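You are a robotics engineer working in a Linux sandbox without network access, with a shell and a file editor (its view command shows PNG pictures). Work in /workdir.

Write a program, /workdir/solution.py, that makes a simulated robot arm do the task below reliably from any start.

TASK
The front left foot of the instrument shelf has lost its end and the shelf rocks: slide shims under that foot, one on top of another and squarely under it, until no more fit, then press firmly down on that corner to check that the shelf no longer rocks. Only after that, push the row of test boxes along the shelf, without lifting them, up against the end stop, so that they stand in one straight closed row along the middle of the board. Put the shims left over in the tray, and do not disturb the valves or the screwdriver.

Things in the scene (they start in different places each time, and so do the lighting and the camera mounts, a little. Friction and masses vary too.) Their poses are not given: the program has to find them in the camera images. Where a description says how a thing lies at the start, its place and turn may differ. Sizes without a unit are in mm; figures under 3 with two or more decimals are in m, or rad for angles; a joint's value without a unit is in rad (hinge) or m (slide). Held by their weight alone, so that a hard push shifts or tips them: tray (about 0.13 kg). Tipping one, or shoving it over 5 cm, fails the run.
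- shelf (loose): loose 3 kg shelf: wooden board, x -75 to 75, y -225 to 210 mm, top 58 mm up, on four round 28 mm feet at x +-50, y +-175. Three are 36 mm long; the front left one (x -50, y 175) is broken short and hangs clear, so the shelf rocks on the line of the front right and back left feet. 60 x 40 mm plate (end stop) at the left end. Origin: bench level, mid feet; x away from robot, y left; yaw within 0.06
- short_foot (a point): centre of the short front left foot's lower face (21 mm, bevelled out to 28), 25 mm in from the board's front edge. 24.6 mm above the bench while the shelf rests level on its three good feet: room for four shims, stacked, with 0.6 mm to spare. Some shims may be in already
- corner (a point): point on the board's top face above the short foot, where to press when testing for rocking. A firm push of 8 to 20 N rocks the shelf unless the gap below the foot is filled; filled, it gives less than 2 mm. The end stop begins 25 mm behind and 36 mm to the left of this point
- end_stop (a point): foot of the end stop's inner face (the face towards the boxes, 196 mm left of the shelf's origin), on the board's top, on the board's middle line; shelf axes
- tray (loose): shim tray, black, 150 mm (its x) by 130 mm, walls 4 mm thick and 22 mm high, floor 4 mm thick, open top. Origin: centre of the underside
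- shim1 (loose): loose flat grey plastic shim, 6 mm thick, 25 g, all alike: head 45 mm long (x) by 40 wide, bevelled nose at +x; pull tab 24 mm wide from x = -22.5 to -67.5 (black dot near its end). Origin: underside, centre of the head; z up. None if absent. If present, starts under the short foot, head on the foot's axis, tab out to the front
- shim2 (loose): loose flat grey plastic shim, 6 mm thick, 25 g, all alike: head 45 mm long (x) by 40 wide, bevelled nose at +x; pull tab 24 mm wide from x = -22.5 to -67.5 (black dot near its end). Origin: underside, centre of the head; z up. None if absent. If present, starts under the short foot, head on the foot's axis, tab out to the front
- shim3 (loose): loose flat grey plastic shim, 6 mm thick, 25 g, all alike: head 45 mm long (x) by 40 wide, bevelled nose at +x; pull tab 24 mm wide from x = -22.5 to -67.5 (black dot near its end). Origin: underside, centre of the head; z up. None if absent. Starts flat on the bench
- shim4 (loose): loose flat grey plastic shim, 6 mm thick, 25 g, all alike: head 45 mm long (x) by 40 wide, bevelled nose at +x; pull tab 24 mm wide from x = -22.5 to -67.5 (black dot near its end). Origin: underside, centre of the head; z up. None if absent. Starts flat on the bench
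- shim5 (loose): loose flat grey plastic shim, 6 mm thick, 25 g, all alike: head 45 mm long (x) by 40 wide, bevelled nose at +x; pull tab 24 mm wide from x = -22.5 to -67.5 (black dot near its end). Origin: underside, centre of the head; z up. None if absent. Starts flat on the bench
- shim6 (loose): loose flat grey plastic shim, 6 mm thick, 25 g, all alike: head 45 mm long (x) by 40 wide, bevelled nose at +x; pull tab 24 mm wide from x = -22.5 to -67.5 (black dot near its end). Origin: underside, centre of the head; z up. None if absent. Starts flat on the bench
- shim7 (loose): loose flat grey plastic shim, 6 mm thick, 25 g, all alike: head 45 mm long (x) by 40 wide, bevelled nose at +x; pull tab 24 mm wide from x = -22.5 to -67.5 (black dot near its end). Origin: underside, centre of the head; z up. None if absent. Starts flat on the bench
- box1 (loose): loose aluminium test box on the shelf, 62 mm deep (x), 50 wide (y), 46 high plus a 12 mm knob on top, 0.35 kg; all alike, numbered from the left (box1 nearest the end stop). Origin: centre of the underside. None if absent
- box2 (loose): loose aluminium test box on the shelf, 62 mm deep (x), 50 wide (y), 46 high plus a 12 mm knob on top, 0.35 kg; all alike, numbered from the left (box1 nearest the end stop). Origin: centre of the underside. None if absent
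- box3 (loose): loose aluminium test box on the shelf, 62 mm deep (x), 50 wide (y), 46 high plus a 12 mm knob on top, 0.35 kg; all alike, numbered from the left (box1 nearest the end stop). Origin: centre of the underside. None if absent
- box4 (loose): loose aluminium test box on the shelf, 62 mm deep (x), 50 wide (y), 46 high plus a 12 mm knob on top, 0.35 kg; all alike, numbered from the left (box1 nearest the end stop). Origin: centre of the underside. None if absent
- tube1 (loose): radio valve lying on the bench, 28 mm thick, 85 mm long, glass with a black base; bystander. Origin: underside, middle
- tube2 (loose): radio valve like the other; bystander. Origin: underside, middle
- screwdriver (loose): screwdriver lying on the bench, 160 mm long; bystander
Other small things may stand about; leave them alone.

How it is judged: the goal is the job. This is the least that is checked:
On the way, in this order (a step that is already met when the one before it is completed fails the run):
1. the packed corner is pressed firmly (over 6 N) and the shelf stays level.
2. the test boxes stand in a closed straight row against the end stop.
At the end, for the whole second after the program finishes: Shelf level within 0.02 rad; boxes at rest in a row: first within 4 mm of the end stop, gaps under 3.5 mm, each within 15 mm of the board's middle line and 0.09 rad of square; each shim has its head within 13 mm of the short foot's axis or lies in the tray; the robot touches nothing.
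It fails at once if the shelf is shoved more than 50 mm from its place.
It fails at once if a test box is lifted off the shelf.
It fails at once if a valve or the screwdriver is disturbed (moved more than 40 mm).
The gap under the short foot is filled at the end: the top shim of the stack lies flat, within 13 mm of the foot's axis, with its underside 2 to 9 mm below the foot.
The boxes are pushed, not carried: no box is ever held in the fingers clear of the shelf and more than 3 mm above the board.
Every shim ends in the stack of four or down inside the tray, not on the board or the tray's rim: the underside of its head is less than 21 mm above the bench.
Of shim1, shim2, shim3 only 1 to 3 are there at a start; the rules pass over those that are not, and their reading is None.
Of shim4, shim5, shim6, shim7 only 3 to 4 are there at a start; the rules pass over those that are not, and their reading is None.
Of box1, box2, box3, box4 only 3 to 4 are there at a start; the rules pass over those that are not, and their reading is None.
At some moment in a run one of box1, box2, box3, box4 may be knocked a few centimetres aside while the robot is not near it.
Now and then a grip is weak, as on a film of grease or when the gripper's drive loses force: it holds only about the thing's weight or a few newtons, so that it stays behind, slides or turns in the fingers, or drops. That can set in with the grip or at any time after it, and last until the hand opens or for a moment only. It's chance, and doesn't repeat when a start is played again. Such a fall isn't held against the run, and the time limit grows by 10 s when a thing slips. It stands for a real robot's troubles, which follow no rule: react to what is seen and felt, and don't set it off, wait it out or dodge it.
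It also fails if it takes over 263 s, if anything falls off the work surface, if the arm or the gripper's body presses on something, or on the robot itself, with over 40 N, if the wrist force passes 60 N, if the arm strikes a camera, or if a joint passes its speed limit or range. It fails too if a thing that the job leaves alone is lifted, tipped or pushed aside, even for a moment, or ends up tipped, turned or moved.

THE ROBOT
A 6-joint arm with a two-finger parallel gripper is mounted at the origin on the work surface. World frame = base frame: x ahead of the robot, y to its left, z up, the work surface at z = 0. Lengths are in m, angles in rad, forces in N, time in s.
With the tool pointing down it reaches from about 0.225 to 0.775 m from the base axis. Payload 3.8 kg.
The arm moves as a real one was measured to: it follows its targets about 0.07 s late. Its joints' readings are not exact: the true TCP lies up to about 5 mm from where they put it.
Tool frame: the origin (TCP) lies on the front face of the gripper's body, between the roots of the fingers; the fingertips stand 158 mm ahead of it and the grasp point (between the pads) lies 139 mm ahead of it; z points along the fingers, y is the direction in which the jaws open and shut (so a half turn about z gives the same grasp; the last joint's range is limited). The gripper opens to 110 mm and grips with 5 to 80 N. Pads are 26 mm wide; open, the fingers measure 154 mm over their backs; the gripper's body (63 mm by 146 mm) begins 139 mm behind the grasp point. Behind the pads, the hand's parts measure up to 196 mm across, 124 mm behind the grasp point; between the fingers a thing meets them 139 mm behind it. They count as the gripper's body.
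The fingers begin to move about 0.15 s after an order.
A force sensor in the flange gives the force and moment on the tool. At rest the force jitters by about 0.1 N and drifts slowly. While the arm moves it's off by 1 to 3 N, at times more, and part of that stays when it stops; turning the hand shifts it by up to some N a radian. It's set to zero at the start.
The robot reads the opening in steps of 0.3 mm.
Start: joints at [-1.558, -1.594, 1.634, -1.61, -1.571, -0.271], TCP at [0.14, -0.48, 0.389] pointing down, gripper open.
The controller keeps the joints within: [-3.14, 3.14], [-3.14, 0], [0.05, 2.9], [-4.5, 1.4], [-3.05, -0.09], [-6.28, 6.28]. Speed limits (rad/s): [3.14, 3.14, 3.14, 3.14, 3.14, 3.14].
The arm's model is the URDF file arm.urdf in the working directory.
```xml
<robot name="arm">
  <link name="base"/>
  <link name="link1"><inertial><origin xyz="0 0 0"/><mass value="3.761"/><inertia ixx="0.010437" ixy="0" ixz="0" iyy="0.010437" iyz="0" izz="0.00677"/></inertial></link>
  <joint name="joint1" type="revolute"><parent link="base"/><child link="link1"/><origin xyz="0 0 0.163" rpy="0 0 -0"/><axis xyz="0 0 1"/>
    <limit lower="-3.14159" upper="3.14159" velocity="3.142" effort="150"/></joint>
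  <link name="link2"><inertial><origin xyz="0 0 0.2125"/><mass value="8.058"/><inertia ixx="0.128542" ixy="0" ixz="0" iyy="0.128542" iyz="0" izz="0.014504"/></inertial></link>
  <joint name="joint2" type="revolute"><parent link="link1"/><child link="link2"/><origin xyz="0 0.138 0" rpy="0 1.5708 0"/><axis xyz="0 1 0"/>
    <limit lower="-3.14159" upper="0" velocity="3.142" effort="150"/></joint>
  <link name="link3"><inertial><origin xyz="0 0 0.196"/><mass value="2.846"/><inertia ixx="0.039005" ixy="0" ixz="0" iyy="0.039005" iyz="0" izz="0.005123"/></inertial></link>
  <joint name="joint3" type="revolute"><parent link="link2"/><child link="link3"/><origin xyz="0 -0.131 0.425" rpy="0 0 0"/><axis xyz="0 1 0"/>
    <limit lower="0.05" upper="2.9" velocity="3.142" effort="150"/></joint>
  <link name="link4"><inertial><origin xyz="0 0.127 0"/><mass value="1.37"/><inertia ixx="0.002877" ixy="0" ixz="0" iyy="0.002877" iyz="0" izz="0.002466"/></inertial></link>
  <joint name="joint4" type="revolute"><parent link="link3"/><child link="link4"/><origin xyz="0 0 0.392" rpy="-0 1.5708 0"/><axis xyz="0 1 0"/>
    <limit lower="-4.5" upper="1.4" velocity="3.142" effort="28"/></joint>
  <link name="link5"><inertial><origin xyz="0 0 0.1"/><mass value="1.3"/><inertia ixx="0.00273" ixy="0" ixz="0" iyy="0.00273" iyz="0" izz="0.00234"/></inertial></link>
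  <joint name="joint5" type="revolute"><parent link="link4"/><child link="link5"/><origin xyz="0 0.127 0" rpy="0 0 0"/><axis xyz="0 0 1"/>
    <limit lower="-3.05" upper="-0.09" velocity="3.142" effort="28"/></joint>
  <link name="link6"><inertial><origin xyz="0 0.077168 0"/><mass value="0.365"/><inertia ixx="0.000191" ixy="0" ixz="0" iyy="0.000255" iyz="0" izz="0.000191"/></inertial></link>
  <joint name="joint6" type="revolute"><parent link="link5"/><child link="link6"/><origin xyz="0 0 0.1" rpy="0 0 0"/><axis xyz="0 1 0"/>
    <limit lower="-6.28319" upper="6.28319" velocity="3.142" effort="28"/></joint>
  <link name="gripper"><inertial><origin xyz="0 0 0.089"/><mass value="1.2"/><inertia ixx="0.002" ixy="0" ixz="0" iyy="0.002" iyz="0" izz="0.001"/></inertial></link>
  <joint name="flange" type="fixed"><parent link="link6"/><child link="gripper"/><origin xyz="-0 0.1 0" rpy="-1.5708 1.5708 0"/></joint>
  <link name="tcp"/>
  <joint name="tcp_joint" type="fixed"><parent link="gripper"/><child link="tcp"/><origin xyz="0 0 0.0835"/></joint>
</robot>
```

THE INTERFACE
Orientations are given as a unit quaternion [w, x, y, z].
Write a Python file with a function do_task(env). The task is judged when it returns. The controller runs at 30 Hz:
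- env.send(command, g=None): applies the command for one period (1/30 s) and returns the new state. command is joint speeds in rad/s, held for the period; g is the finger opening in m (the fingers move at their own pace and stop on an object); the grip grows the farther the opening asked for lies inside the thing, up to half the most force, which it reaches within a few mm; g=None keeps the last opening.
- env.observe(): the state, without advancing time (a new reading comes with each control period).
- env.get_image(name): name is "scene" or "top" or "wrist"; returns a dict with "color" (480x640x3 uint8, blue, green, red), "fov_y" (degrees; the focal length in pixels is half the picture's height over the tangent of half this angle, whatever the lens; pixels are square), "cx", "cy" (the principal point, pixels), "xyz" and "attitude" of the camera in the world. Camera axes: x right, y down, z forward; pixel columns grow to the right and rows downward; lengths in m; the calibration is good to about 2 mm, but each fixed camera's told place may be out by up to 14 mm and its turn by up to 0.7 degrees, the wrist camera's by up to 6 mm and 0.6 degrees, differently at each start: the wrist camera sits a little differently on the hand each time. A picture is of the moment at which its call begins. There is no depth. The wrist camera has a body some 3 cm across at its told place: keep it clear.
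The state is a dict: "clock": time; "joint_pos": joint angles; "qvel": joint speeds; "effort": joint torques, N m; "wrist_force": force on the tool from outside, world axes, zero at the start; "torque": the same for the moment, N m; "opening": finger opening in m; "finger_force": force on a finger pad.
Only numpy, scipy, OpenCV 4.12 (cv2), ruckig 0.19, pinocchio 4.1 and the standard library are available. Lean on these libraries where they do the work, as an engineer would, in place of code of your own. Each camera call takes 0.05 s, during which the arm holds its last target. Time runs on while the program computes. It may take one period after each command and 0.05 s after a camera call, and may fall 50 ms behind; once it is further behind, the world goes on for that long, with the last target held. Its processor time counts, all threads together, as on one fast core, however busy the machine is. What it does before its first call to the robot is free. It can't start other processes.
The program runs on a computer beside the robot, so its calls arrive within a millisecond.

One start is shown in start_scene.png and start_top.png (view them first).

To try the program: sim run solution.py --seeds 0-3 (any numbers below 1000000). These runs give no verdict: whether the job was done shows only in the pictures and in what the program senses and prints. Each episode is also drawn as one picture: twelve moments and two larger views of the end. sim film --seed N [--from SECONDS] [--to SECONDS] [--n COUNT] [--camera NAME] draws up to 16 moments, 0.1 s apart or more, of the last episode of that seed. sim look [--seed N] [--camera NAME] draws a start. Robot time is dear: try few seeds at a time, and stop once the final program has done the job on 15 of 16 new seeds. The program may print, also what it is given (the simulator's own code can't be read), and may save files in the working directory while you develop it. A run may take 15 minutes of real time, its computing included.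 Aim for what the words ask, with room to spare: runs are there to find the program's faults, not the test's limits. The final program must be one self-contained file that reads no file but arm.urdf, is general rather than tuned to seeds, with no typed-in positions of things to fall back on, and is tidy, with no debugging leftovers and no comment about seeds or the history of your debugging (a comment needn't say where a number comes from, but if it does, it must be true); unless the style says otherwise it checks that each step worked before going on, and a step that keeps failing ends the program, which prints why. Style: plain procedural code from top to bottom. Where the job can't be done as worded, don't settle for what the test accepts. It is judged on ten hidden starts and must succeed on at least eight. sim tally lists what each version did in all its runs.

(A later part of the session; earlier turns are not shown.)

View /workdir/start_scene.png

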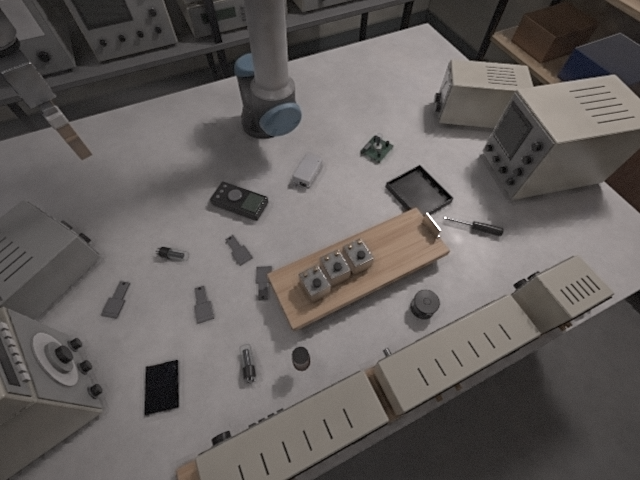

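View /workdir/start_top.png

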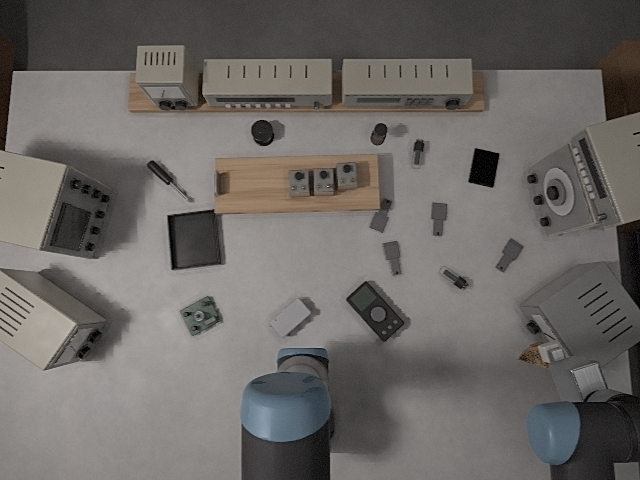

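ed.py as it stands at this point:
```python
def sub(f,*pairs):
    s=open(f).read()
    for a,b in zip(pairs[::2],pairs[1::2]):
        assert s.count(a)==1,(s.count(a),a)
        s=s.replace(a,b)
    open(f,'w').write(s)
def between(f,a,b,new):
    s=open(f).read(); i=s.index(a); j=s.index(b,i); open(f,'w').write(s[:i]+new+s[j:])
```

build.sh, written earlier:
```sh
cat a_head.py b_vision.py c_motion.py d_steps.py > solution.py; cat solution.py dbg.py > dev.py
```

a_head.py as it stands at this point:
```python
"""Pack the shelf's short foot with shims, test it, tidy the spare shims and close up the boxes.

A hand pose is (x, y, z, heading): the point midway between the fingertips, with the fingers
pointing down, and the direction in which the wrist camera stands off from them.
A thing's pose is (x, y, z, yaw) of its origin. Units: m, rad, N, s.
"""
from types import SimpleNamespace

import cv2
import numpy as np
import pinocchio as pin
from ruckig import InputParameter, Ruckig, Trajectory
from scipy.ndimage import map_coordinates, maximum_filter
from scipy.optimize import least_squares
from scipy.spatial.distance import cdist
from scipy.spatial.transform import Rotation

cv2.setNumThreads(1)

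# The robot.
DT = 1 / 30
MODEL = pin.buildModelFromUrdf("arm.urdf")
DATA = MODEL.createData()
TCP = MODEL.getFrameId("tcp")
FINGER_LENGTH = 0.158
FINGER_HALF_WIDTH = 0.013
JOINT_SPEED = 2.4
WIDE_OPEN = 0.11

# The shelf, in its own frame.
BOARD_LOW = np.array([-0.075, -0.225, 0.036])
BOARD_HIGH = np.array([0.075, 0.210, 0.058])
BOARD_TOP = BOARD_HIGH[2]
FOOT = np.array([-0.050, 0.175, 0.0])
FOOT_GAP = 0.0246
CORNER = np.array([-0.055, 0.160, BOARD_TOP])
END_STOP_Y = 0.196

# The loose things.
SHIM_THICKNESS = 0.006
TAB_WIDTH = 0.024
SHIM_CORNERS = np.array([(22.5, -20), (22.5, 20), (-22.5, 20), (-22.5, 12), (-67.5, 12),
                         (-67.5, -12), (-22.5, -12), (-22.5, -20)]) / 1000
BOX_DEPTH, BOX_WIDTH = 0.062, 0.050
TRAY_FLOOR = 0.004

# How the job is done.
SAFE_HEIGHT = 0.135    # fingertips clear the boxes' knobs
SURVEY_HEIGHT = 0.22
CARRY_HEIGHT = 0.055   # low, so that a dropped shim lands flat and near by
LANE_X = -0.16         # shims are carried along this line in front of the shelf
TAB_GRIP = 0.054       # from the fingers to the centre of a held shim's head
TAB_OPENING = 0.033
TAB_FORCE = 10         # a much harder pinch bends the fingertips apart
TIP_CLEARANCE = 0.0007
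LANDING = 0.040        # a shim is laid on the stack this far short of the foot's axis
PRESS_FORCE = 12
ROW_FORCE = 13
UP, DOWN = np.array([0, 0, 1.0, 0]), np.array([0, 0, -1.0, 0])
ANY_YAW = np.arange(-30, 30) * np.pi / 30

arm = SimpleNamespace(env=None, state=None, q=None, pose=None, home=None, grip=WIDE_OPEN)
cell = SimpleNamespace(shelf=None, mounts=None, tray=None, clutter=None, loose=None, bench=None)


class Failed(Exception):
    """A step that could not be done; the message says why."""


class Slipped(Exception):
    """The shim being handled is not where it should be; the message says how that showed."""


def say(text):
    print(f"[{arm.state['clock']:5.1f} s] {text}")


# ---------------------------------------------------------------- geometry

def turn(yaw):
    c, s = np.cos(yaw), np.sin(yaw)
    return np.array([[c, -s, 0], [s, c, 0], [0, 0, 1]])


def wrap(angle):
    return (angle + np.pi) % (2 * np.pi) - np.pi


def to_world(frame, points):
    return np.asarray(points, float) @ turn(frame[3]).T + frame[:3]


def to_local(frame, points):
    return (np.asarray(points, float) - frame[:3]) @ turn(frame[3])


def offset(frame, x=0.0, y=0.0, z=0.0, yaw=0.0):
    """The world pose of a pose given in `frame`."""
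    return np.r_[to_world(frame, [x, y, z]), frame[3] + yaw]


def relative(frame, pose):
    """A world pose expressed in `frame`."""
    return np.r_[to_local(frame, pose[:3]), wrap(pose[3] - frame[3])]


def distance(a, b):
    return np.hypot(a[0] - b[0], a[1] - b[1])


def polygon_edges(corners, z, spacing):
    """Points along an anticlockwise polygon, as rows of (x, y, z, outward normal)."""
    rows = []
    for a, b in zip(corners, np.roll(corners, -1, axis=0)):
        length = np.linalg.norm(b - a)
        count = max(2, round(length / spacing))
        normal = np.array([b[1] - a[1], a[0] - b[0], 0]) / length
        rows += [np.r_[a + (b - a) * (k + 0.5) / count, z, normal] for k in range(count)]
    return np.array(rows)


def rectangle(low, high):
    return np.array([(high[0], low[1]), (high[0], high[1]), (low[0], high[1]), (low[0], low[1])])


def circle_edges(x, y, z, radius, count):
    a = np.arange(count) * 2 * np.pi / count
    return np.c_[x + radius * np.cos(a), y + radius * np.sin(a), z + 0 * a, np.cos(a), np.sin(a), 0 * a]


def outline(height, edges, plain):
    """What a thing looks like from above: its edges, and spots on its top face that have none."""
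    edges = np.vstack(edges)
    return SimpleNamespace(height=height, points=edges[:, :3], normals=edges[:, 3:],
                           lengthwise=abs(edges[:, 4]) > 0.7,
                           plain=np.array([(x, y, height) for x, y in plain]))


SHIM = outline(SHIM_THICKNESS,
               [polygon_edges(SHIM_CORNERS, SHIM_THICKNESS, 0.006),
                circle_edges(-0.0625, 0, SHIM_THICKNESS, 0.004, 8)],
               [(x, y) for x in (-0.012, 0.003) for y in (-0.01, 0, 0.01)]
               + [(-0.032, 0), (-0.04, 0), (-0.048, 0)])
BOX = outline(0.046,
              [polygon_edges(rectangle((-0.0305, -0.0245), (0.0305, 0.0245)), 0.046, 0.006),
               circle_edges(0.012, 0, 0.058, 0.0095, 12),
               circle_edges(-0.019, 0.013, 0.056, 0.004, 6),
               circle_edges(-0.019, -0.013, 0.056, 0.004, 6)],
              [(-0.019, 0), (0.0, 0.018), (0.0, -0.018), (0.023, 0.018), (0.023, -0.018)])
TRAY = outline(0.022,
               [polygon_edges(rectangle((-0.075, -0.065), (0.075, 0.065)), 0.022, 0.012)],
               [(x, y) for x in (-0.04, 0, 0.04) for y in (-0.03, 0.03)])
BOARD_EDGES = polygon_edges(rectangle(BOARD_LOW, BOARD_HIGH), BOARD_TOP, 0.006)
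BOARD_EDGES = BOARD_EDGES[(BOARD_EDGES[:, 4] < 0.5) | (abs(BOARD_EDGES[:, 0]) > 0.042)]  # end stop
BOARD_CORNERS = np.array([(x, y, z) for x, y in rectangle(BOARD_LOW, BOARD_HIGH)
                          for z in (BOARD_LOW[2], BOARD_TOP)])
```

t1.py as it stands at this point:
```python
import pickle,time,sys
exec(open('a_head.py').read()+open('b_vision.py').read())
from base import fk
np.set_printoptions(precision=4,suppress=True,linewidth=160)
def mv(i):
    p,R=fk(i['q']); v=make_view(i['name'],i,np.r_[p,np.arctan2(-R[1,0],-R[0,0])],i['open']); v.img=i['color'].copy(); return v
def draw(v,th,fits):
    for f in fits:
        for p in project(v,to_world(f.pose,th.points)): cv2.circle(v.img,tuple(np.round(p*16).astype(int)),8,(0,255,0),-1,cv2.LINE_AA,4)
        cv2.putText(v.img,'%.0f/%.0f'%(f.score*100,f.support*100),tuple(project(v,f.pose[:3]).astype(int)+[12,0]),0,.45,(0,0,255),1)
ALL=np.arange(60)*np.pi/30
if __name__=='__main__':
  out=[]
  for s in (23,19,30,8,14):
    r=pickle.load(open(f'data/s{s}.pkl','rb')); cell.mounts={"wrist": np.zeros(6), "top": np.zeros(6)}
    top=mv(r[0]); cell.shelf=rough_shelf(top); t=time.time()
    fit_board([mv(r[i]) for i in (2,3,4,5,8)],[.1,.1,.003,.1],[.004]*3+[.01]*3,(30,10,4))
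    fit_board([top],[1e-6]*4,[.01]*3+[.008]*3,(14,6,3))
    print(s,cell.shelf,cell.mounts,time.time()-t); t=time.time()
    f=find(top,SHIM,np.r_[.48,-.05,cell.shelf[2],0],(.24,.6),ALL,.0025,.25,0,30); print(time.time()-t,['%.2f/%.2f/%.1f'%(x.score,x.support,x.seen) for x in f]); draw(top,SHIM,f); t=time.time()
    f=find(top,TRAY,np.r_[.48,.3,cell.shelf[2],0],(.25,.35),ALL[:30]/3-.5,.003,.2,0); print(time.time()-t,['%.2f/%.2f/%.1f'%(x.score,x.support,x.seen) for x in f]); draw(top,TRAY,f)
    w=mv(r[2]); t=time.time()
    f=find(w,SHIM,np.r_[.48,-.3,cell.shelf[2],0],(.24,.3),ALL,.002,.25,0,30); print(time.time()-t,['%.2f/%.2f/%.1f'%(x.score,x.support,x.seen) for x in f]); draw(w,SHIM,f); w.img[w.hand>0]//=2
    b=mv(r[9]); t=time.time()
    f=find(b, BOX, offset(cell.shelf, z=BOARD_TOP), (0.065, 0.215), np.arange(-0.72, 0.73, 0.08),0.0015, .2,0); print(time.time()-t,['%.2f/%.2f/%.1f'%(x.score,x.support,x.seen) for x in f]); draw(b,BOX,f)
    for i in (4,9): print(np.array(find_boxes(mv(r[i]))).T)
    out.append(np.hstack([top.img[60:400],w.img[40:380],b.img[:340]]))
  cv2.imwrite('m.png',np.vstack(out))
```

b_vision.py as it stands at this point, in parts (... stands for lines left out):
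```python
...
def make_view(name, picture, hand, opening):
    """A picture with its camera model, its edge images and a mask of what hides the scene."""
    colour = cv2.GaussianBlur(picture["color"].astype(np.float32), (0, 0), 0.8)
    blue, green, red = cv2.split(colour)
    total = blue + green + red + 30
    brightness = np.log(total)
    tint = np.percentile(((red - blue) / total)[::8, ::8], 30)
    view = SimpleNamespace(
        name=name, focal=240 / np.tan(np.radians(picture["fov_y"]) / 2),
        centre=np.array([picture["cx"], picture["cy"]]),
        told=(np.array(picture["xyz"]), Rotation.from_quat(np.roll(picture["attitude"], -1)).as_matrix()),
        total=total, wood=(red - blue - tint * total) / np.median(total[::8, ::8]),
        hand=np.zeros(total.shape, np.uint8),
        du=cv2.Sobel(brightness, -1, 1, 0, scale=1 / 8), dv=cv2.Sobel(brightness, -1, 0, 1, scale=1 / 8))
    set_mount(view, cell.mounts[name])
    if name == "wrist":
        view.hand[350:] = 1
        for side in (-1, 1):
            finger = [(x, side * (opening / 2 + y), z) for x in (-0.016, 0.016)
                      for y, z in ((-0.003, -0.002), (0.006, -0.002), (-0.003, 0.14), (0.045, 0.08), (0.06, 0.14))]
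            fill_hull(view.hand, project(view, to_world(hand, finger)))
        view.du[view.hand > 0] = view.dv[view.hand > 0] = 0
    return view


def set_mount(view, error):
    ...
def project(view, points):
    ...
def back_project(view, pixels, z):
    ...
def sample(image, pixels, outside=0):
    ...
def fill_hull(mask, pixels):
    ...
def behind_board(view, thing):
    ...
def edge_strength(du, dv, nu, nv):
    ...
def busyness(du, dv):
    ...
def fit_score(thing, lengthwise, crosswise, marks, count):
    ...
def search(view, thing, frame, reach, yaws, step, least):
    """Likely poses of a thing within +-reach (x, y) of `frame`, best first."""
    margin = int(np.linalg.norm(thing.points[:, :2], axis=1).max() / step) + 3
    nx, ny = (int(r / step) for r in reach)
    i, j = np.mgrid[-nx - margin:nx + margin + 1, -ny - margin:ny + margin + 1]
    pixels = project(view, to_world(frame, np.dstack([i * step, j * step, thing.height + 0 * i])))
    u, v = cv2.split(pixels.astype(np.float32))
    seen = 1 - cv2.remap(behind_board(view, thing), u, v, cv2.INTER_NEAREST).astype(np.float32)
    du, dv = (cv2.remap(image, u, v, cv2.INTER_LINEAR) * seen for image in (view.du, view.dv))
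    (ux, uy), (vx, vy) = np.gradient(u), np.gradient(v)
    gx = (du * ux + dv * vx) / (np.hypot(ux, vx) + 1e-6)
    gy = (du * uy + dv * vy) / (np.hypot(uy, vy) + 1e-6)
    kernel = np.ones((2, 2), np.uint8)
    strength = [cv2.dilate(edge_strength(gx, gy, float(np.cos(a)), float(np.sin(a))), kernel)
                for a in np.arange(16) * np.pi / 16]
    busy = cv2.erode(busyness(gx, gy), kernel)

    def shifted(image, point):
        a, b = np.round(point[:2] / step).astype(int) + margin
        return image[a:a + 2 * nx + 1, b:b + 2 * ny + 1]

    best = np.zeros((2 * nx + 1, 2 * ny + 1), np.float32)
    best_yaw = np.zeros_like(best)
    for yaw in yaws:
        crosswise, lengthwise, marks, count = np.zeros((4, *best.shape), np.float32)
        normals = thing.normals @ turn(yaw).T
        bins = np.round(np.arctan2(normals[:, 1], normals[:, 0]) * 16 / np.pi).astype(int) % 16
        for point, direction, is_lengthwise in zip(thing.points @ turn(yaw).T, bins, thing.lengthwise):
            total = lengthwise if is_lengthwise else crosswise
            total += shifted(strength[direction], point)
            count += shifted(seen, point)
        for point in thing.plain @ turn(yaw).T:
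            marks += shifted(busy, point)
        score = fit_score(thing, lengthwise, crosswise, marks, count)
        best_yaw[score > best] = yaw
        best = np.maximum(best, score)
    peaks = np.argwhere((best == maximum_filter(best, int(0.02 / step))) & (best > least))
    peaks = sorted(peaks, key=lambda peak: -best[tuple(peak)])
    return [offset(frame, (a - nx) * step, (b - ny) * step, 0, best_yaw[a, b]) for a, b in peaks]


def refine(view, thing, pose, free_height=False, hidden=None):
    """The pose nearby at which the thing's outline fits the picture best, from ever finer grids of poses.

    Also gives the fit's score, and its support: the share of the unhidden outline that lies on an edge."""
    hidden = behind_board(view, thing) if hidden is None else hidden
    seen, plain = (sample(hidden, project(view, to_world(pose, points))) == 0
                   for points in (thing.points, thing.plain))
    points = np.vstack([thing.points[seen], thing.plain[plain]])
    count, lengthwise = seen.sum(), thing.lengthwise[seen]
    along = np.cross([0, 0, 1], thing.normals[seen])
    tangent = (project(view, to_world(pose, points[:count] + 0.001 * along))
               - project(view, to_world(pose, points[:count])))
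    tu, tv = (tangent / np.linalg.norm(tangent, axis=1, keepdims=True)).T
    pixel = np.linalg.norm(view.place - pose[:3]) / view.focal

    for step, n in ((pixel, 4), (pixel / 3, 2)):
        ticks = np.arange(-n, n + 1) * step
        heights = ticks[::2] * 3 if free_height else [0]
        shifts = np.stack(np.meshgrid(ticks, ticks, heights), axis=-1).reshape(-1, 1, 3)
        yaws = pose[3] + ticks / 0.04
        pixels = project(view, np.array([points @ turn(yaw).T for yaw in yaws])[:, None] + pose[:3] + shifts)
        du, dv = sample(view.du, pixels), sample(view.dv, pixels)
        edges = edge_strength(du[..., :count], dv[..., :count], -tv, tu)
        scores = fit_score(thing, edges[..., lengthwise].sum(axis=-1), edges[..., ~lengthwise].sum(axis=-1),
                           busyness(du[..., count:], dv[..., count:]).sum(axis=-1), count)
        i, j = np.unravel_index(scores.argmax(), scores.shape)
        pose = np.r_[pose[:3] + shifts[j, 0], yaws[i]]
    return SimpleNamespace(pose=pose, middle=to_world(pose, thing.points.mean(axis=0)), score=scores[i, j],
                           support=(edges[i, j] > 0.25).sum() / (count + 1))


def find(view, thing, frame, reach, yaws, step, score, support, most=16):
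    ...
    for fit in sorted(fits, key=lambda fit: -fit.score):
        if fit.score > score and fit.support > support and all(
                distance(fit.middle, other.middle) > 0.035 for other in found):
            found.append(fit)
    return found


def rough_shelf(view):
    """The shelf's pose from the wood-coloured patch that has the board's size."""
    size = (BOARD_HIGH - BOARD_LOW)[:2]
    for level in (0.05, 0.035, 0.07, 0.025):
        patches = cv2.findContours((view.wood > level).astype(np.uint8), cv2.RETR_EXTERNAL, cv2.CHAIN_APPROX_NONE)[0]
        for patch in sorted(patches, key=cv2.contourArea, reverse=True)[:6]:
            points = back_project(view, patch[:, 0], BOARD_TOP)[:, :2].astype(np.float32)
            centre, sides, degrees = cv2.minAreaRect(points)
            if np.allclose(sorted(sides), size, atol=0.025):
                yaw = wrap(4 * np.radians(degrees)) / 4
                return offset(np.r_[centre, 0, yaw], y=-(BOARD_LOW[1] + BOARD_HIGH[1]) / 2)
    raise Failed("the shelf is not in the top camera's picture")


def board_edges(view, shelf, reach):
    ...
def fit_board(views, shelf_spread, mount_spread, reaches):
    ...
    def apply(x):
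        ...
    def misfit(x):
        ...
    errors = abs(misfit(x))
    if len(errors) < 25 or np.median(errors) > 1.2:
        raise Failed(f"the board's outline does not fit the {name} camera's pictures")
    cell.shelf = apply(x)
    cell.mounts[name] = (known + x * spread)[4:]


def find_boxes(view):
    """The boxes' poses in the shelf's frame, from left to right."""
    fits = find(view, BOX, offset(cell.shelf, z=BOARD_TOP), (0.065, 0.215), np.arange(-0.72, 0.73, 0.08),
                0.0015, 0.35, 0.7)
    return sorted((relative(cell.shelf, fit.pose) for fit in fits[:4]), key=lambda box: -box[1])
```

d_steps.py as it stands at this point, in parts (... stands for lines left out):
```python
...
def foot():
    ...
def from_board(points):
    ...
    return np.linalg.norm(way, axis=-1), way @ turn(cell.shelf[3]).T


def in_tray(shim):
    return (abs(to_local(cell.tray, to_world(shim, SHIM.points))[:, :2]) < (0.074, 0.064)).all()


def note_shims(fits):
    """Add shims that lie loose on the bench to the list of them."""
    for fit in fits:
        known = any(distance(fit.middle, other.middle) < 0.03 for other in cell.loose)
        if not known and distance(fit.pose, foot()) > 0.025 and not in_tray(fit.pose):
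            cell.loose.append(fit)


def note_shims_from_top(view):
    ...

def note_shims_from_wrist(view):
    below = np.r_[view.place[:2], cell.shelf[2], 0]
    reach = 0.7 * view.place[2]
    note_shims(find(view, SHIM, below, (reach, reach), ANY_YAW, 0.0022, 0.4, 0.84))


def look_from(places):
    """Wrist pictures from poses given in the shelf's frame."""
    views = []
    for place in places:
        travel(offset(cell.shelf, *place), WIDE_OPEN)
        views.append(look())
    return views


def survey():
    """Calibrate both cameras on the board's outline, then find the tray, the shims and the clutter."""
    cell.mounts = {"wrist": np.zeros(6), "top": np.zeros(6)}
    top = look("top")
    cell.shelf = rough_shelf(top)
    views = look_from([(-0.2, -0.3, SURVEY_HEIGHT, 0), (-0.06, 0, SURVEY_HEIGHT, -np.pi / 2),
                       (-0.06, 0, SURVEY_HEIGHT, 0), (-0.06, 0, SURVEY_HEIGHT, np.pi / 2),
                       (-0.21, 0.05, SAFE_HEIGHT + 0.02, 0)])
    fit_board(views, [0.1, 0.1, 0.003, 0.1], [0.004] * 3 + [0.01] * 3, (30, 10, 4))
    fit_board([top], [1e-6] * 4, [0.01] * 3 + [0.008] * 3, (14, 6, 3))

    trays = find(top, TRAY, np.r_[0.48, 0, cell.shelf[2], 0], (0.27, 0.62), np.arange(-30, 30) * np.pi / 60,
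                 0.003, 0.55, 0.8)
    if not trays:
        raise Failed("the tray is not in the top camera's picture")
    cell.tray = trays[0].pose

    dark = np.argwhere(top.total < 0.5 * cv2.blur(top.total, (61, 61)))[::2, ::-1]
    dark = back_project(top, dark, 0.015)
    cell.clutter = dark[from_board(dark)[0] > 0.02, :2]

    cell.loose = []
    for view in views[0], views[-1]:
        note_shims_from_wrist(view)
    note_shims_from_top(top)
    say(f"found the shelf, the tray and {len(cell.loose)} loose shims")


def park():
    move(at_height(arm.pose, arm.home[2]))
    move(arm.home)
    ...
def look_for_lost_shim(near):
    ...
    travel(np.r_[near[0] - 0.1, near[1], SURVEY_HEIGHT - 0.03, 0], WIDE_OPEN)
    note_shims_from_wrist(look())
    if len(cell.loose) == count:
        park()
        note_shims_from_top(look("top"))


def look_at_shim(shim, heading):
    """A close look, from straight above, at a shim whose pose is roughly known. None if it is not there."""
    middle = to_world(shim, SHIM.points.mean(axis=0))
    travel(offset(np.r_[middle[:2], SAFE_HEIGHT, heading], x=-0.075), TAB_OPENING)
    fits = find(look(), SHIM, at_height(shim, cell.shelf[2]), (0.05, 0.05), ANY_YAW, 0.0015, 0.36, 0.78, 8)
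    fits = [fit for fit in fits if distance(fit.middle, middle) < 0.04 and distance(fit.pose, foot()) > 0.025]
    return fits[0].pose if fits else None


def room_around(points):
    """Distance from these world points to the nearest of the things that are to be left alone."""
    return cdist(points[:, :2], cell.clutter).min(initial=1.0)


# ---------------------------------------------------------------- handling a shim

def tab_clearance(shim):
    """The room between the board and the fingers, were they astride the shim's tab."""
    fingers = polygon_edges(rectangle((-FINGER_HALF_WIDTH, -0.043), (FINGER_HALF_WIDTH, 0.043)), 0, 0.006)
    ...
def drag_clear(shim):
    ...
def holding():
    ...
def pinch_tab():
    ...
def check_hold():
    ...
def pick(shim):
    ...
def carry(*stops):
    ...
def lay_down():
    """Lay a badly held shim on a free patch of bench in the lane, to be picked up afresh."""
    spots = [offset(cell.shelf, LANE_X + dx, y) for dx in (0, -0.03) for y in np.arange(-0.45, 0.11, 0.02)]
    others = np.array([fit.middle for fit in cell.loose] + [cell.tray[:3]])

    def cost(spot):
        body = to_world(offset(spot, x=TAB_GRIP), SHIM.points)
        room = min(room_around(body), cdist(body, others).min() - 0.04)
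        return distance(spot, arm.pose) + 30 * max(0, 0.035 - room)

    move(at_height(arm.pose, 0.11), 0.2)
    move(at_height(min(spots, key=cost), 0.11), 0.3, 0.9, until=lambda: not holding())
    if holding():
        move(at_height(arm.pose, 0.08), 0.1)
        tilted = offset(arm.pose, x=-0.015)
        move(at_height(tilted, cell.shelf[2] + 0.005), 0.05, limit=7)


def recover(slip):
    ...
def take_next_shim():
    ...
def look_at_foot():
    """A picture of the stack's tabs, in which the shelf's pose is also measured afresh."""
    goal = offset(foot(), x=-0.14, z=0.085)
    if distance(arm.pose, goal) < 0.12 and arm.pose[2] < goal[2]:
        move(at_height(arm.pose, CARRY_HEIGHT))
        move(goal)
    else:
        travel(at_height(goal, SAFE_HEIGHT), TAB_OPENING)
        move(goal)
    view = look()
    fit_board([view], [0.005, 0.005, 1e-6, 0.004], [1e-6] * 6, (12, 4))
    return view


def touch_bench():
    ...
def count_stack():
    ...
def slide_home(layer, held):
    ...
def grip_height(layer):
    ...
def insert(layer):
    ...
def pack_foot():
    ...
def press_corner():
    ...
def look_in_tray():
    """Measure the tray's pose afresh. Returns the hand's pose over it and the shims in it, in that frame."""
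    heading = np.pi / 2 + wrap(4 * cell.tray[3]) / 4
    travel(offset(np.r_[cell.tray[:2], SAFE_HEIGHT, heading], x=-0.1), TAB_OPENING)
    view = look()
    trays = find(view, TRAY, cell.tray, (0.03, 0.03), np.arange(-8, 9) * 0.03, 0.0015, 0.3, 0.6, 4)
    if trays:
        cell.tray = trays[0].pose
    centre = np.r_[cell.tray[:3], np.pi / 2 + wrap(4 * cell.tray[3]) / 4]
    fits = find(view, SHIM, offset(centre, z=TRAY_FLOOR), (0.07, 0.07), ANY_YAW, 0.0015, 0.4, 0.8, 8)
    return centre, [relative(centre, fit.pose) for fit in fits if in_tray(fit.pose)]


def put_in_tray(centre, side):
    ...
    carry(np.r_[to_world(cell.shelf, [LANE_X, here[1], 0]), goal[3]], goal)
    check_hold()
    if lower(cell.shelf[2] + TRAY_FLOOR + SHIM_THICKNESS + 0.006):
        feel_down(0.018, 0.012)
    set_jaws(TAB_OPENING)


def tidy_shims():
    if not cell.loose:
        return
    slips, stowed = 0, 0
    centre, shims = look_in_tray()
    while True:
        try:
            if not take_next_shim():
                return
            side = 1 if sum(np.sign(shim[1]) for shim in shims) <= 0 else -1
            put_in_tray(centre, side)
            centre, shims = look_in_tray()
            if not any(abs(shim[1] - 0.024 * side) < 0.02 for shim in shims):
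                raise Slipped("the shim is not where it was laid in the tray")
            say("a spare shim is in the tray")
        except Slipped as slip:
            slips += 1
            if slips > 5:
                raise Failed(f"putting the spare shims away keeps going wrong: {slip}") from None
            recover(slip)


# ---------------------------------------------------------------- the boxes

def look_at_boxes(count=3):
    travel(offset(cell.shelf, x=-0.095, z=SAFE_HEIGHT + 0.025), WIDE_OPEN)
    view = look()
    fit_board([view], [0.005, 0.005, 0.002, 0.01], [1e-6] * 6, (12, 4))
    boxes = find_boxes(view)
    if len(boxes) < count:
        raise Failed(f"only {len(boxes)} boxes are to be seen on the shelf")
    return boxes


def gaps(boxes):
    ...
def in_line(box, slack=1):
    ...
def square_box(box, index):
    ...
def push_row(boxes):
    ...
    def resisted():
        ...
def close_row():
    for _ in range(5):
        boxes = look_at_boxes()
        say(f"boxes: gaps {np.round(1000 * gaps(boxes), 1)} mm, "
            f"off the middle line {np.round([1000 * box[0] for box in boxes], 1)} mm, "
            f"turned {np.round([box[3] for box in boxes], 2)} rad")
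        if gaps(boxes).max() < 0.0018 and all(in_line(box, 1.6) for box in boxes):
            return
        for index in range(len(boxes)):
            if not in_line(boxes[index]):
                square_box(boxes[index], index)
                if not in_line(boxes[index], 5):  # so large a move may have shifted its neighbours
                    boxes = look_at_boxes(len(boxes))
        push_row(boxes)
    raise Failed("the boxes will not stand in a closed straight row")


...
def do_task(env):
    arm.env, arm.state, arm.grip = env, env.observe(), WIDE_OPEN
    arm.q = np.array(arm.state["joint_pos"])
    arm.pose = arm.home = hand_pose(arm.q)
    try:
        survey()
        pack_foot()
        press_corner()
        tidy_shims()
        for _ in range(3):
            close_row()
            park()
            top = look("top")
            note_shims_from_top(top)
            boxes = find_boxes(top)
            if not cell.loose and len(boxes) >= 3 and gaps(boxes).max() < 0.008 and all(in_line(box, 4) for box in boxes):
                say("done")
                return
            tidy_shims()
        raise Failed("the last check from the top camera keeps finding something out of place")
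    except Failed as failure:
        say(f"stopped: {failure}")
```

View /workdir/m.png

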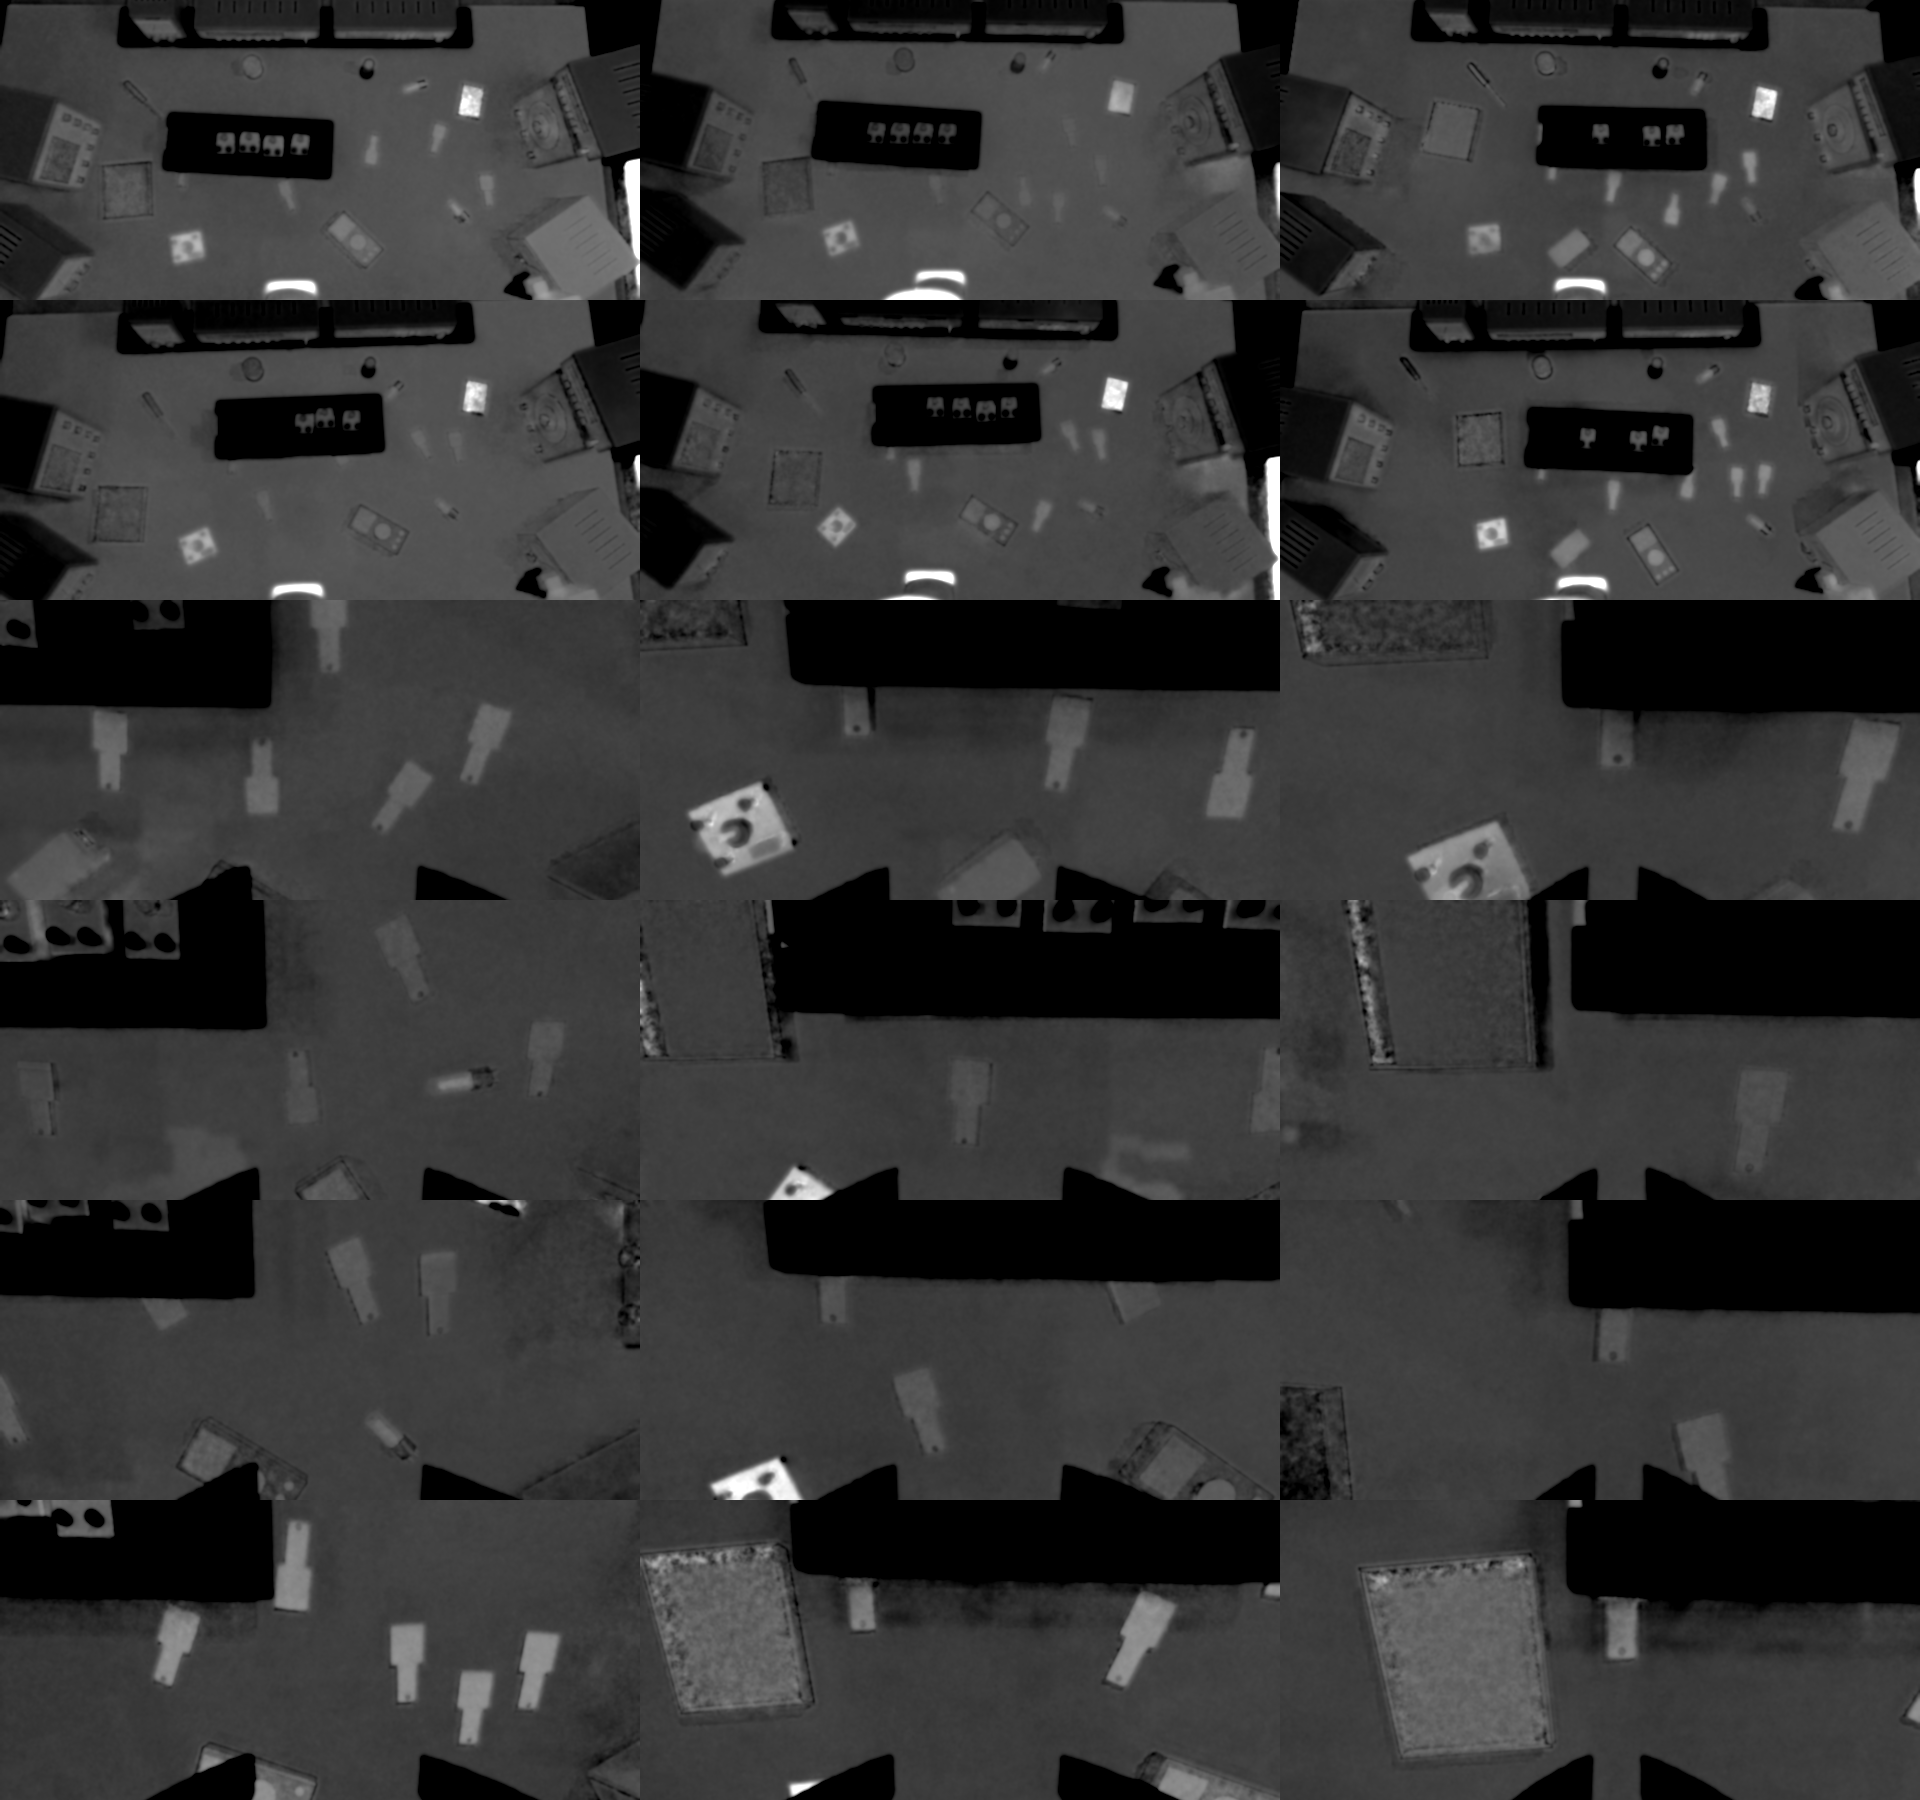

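```bash
cd /workdir; python3 - <<'EOF'
from ed import *
sub('a_head.py','BOX = outline(','''SHIM_FACE = np.array([(x, y, SHIM_THICKNESS) for x in np.arange(-0.0175, 0.02, 0.005)
                      for y in np.arange(-0.015, 0.02, 0.005)]
                     + [(x, y, SHIM_THICKNESS) for x in np.arange(-0.0575, -0.02, 0.005) for y in (-0.006, 0, 0.006)])
BOX = outline(''','FINGER_HALF_WIDTH = 0.013','FINGER_HALF_WIDTH = 0.013\nREACH = 0.775')
between('b_vision.py','def find(','def rough_shelf','''def find(view, thing, frame, reach, yaws, step, score, support, most=12):
    """Fits of a thing in a region with at least this score and support, best first."""
    fits = [refine(view, thing, pose) for pose in search(view, thing, frame, reach, yaws, step, 0.7 * score)[:most]]
    return sorted((fit for fit in fits if fit.score > score and fit.support > support), key=lambda fit: -fit.score)


def find_shims(view, frame, reach, step, score, support, most, yaws=ANY_YAW):
    """Fits of distinct shims, each with the points of its face that are in sight.

    One that is largely under the board must also be bluer than the bench, which a shadow is not."""
    hidden = behind_board(view, SHIM)
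    bench = np.median(view.blue[::4, ::4][(view.wood[::4, ::4] < 0.02) & (view.hand[::4, ::4] == 0)])
    shims = []
    for fit in find(view, SHIM, frame, reach, yaws, step, score, support, most):
        face = to_world(fit.pose, SHIM_FACE)
        fit.face = face[sample(hidden, project(view, face)) == 0]
        if len(fit.face) < 0.7 * len(face):
            if len(fit.face) < 4 or np.median(sample(view.blue, project(view, fit.face))) < bench + 0.001:
                continue
        if not any(same_shim(fit, other) for other in shims):
            shims.append(fit)
    return shims


def same_shim(fit, other):
    return cdist(fit.face[:, :2], other.face[:, :2]).min() < 0.004


''')
between('b_vision.py','def find_boxes','    return sorted((relative','''def find_boxes(view):
    """The boxes' poses in the shelf's frame, from left to right."""
    boxes = []
    for fit in find(view, BOX, offset(cell.shelf, z=BOARD_TOP), (0.065, 0.215), np.arange(-12, 13) * 0.07,
                    0.0015, 0.4, 0.72, 16):
        if all(distance(fit.pose, box) > 0.8 * BOX_WIDTH for box in boxes):
            boxes.append(fit.pose)
''')
sub('b_vision.py','relative(cell.shelf, fit.pose) for fit in fits[:4])','relative(cell.shelf, box) for box in boxes[:4])',
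'maximum_filter(best, int(0.02 / step))','maximum_filter(best, int(0.016 / step))',
'pose=pose, middle=to_world(pose, thing.points.mean(axis=0)), score=scores[i, j],\n                           support','pose=pose, score=scores[i, j], support',
'    tint = np.percentile(((red - blue) / total)[::8, ::8], 30)\n','    tint = (red - blue) / total\n',
'total=total, wood=(red - blue - tint * total) / np.median(total[::8, ::8]),\n        hand=np.zeros(total.shape, np.uint8),',
'total=total, blue=-tint, hand=np.zeros(total.shape, np.uint8),\n        wood=(tint - np.percentile(tint[::8, ::8], 30)) * total / np.median(total[::8, ::8]),')
between('d_steps.py','def note_shims(','def look_from','''def is_loose(fit):
    """Whether a fit may be a shim that has yet to be dealt with."""
    behind_end_stop = len(fit.face) < 0.7 * len(SHIM_FACE) and relative(cell.shelf, fit.pose)[1] > FOOT[1]
    return (distance(fit.pose, foot()) > 0.025 and distance(fit.pose, (0, 0)) < REACH
            and not behind_end_stop and not in_tray(fit.pose))


def note_shims(fits):
    for fit in fits:
        if is_loose(fit) and not any(same_shim(fit, other) for other in cell.loose):
            cell.loose.append(fit)


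def note_shims_from_top(view):
    note_shims(find_shims(view, at_height(WORKSPACE, cell.shelf[2]), WORKSPACE_REACH, 0.0025, 0.5, 0.8, 40))


def note_shims_from_wrist(view):
    reach = 0.7 * view.place[2]
    note_shims(find_shims(view, np.r_[view.place[:2], cell.shelf[2], 0], (reach, reach), 0.0022, 0.37, 0.79, 40))


''')
sub('a_head.py','UP, DOWN =','WORKSPACE, WORKSPACE_REACH = np.array([0.5, 0, 0, 0]), (0.275, 0.65)  # what the arm reaches ahead of it\nUP, DOWN =')
between('d_steps.py','    views = look_from([','    if not trays','''    views = look_from([(-0.18, -0.3, SURVEY_HEIGHT, 0), (-0.03, -0.08, SURVEY_HEIGHT, -np.pi / 2),
                       (-0.09, 0, SAFE_HEIGHT, 0), (0, 0.07, SAFE_HEIGHT, np.pi / 2),
                       (-0.04, 0, SAFE_HEIGHT + 0.02, np.pi)])
    fit_board(views[1:], [0.1, 0.1, 0.003, 0.1], [0.003] * 3 + [0.005, 0.005, 0.015], (30, 10, 4))
    fit_board([top], [1e-6] * 4, [0.01] * 3 + [0.008] * 3, (14, 6, 3))
    set_mount(views[0], cell.mounts["wrist"])

    trays = find(top, TRAY, at_height(WORKSPACE, cell.shelf[2]), WORKSPACE_REACH, ANY_YAW / 2, 0.003, 0.55, 0.8)
''')
between('d_steps.py','def look_at_shim','def room_around','''def look_at_shim(shim, heading):
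    """A close look, from straight above, at a shim whose pose is roughly known. None if it is not there."""
    body = to_world(shim, SHIM_FACE)
    middle = np.average(body, axis=0, weights=np.minimum(from_board(body)[0], 0.005) + 1e-5)
    travel(offset(np.r_[middle[:2], SAFE_HEIGHT, heading], x=-0.07), TAB_OPENING)
    fits = find_shims(look(), np.r_[middle[:2], cell.shelf[2], 0], (0.07, 0.07), 0.0015, 0.36, 0.78, 16)
    fits = [fit for fit in fits if distance(fit.face.mean(axis=0), middle) < 0.035 and is_loose(fit)]
    if not fits:
        return None
    cell.loose = [other for other in cell.loose if not same_shim(fits[0], other)]
    return fits[0].pose


''')
sub('d_steps.py','others = np.array([fit.middle for fit in cell.loose] + [cell.tray[:3]])','others = np.vstack([fit.face for fit in cell.loose] + [to_world(cell.tray, TRAY.points)])',
'cdist(body, others).min() - 0.04','cdist(body, others).min() + 0.01',
'goal = offset(foot(), x=-0.14, z=0.085)','goal = offset(foot(), x=-0.11, z=0.085)',
'''fits = find(view, SHIM, offset(centre, z=TRAY_FLOOR), (0.07, 0.07), ANY_YAW, 0.0015, 0.4, 0.8, 8)''','''fits = find_shims(view, offset(centre, z=TRAY_FLOOR), (0.07, 0.07), 0.0015, 0.4, 0.78, 10)''',
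'gaps(boxes).max() < 0.0018 and all(in_line(box, 1.6)','gaps(boxes).max() < 0.0022 and all(in_line(box, 1.7)',
'''    travel(offset(cell.shelf, x=-0.095, z=SAFE_HEIGHT + 0.025), WIDE_OPEN)''','''    travel(offset(cell.shelf, -0.095, y, SAFE_HEIGHT + 0.025), WIDE_OPEN)''',
'def look_at_boxes(count=3):','def look_at_boxes(count=3, y=0.0):',
)
sub('d_steps.py','def look_at_boxes(count=3, y=0.0):','def look_at_boxes(count=3):','-0.095, y, SAFE','-0.095, 0, SAFE',
'''            note_shims_from_top(top)
            boxes = find_boxes(top)
            if not cell.loose and len(boxes) >= 3 and gaps(boxes).max() < 0.008 and all(in_line(box, 4) for box in boxes):
                say("done")
                return
            tidy_shims()
''','''            boxes = find_boxes(top)
            row_stands = len(boxes) >= 3 and gaps(boxes).max() < 0.008 and all(in_line(box, 4) for box in boxes)
            note_shims_from_top(top)
            if not tidy_shims() and row_stands:
                say("done")
                return
''')
between('d_steps.py','def tidy_shims','            side = 1','''def tidy_shims():
    """Put the loose shims in the tray. Returns how many that was."""
    if not cell.loose:
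        return 0
    slips = stowed = 0
    centre, shims = look_in_tray()
    while True:
        try:
            if not take_next_shim():
                return stowed
''')
sub('d_steps.py','''            say("a spare shim is in the tray")
''','''            stowed += 1
            say("a spare shim is in the tray")
''')
EOF
sh build.sh; sim run dev.py --seeds 28,30,11,21
```

```text
seed 28: ran (131.49 s, 2.69 s of it while the program computed)
  peaks (forces smoothed over 0.04 s; joint_speed as a share of its limit): {'wrist_N': 12.46, 'joint_speed': 0.76}
  printed:
    [  6.7 s] found the shelf, the tray and 5 loose shims
    [ 15.5 s] 1 shims are under the foot already
    [ 29.2 s] shim 2 lies 0.7 mm from the foot's axis, turned -0.01 rad
    [ 43.7 s] shim 3 lies 1.0 mm from the foot's axis, turned 0.02 rad
    [ 58.7 s] shim 4 lies 1.4 mm from the foot's axis, turned 0.02 rad
    [ 60.3 s] the stack is 4 shims high and no more fit
    [ 65.3 s] pressed the corner with 11.6 N: it gave 1.3 mm
    [ 80.7 s] a spare shim is in the tray
    [ 82.7 s] a shim's tab is too near the board to grip: dragging the shim out
    [103.9 s] a spare shim is in the tray
    [105.3 s] boxes: gaps [127.6  26.8   1. ] mm, off the middle line [ -7.7 -13.8  -7.7] mm, turned [-0.02  0.04  0.05] rad
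    [127.2 s] boxes: gaps [-0.1  0.1  0. ] mm, off the middle line [ 1.2  0.3 -0.5] mm, turned [ 0.    0.05 -0.04] rad
    [129.6 s] done
    rec 3186_-385
seed 30: ran (125.22 s, 3.04 s of it while the program computed)
  peaks (forces smoothed over 0.04 s; joint_speed as a share of its limit): {'wrist_N': 12.74, 'joint_speed': 0.76}
  printed:
    [  6.6 s] found the shelf, the tray and 4 loose shims
    [ 15.6 s] 1 shims are under the foot already
    [ 28.3 s] shim 2 lies 1.2 mm from the foot's axis, turned -0.01 rad
    [ 43.4 s] shim 3 lies 1.9 mm from the foot's axis, turned 0.01 rad
    [ 58.8 s] shim 4 lies 0.8 mm from the foot's axis, turned -0.01 rad
    [ 60.4 s] the stack is 4 shims high and no more fit
    [ 65.4 s] pressed the corner with 11.8 N: it gave 1.2 mm
    [ 69.6 s] a shim's tab is too near the board to grip: dragging the shim out
    [ 78.7 s] a shim's tab is too near the board to grip: dragging the shim out
    [ 96.5 s] a spare shim is in the tray
    [ 98.0 s] boxes: gaps [192.3   6.5  18.2] mm, off the middle line [-6.9  6.6 -2.5] mm, turned [-0.03  0.03 -0.03] rad
    [120.9 s] boxes: gaps [0.  0.5 0.9] mm, off the middle line [2.  2.  1.2] mm, turned [ 0.01 -0.01 -0.02] rad
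    [123.3 s] done
    rec 2995_-591
seed 11: ran (136.11 s, 3.09 s of it while the program computed)
  peaks (forces smoothed over 0.04 s; joint_speed as a share of its limit): {'wrist_N': 14.27, 'joint_speed': 0.76}
  printed:
    [  6.5 s] found the shelf, the tray and 5 loose shims
    [ 15.6 s] 1 shims are under the foot already
    [ 28.6 s] shim 2 lies 1.0 mm from the foot's axis, turned 0.01 rad
    [ 43.9 s] shim 3 lies 0.6 mm from the foot's axis, turned 0.00 rad
    [ 58.8 s] shim 4 lies 0.6 mm from the foot's axis, turned -0.01 rad
    [ 60.4 s] the stack is 4 shims high and no more fit
    [ 65.4 s] pressed the corner with 11.7 N: it gave 1.3 mm
    [ 81.7 s] a spare shim is in the tray
    [ 84.2 s] a shim's tab is too near the board to grip: dragging the shim out
    [104.9 s] a spare shim is in the tray
    [106.3 s] boxes: gaps [123.7  80.   -3.4] mm, off the middle line [-6.8 -7.8 55.7] mm, turned [-0.03  0.01  0.18] rad
    [132.0 s] boxes: gaps [-1.   1.8 -0.5] mm, off the middle line [ 0.3 -0.9 -0.3] mm, turned [ 0.02  0.04 -0.01] rad
    [134.2 s] done
    rec 2937_-452
seed 21: ran (128.35 s, 2.9 s of it while the program computed)
  peaks (forces smoothed over 0.04 s; joint_speed as a share of its limit): {'wrist_N': 12.49, 'joint_speed': 0.76}
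  printed:
    [  6.8 s] found the shelf, the tray and 4 loose shims
    [ 16.1 s] 1 shims are under the foot already
    [ 31.0 s] shim 2 lies 1.1 mm from the foot's axis, turned 0.01 rad
    [ 46.2 s] shim 3 lies 1.9 mm from the foot's axis, turned -0.02 rad
    [ 62.7 s] shim 4 lies 1.7 mm from the foot's axis, turned -0.02 rad
    [ 64.3 s] the stack is 4 shims high and no more fit
    [ 69.4 s] pressed the corner with 11.6 N: it gave 1.2 mm
    [ 73.7 s] a shim's tab is too near the board to grip: dragging the shim out
    [ 93.8 s] a spare shim is in the tray
    [ 95.2 s] boxes: gaps [142.3  -2.   12.6  10.7] mm, off the middle line [48.6 -4.2 -7.5  2.3] mm, turned [-0.05 -0.03  0.02 -0.06] rad
    [124.0 s] boxes: gaps [-0.4  0.8 -0.2  0.7] mm, off the middle line [1.3 0.  1.  1. ] mm, turned [-0.01 -0.02  0.01  0.01] rad
    [126.4 s] done
    rec 3227_-200
seed 11 drawn, picture: /workdir/pics/film_18_11.png
seed 21 drawn, picture: /workdir/pics/film_18_21.png
seed 28 drawn, picture: /workdir/pics/film_18_28.png
seed 30 drawn, picture: /workdir/pics/film_18_30.png
4 run
```

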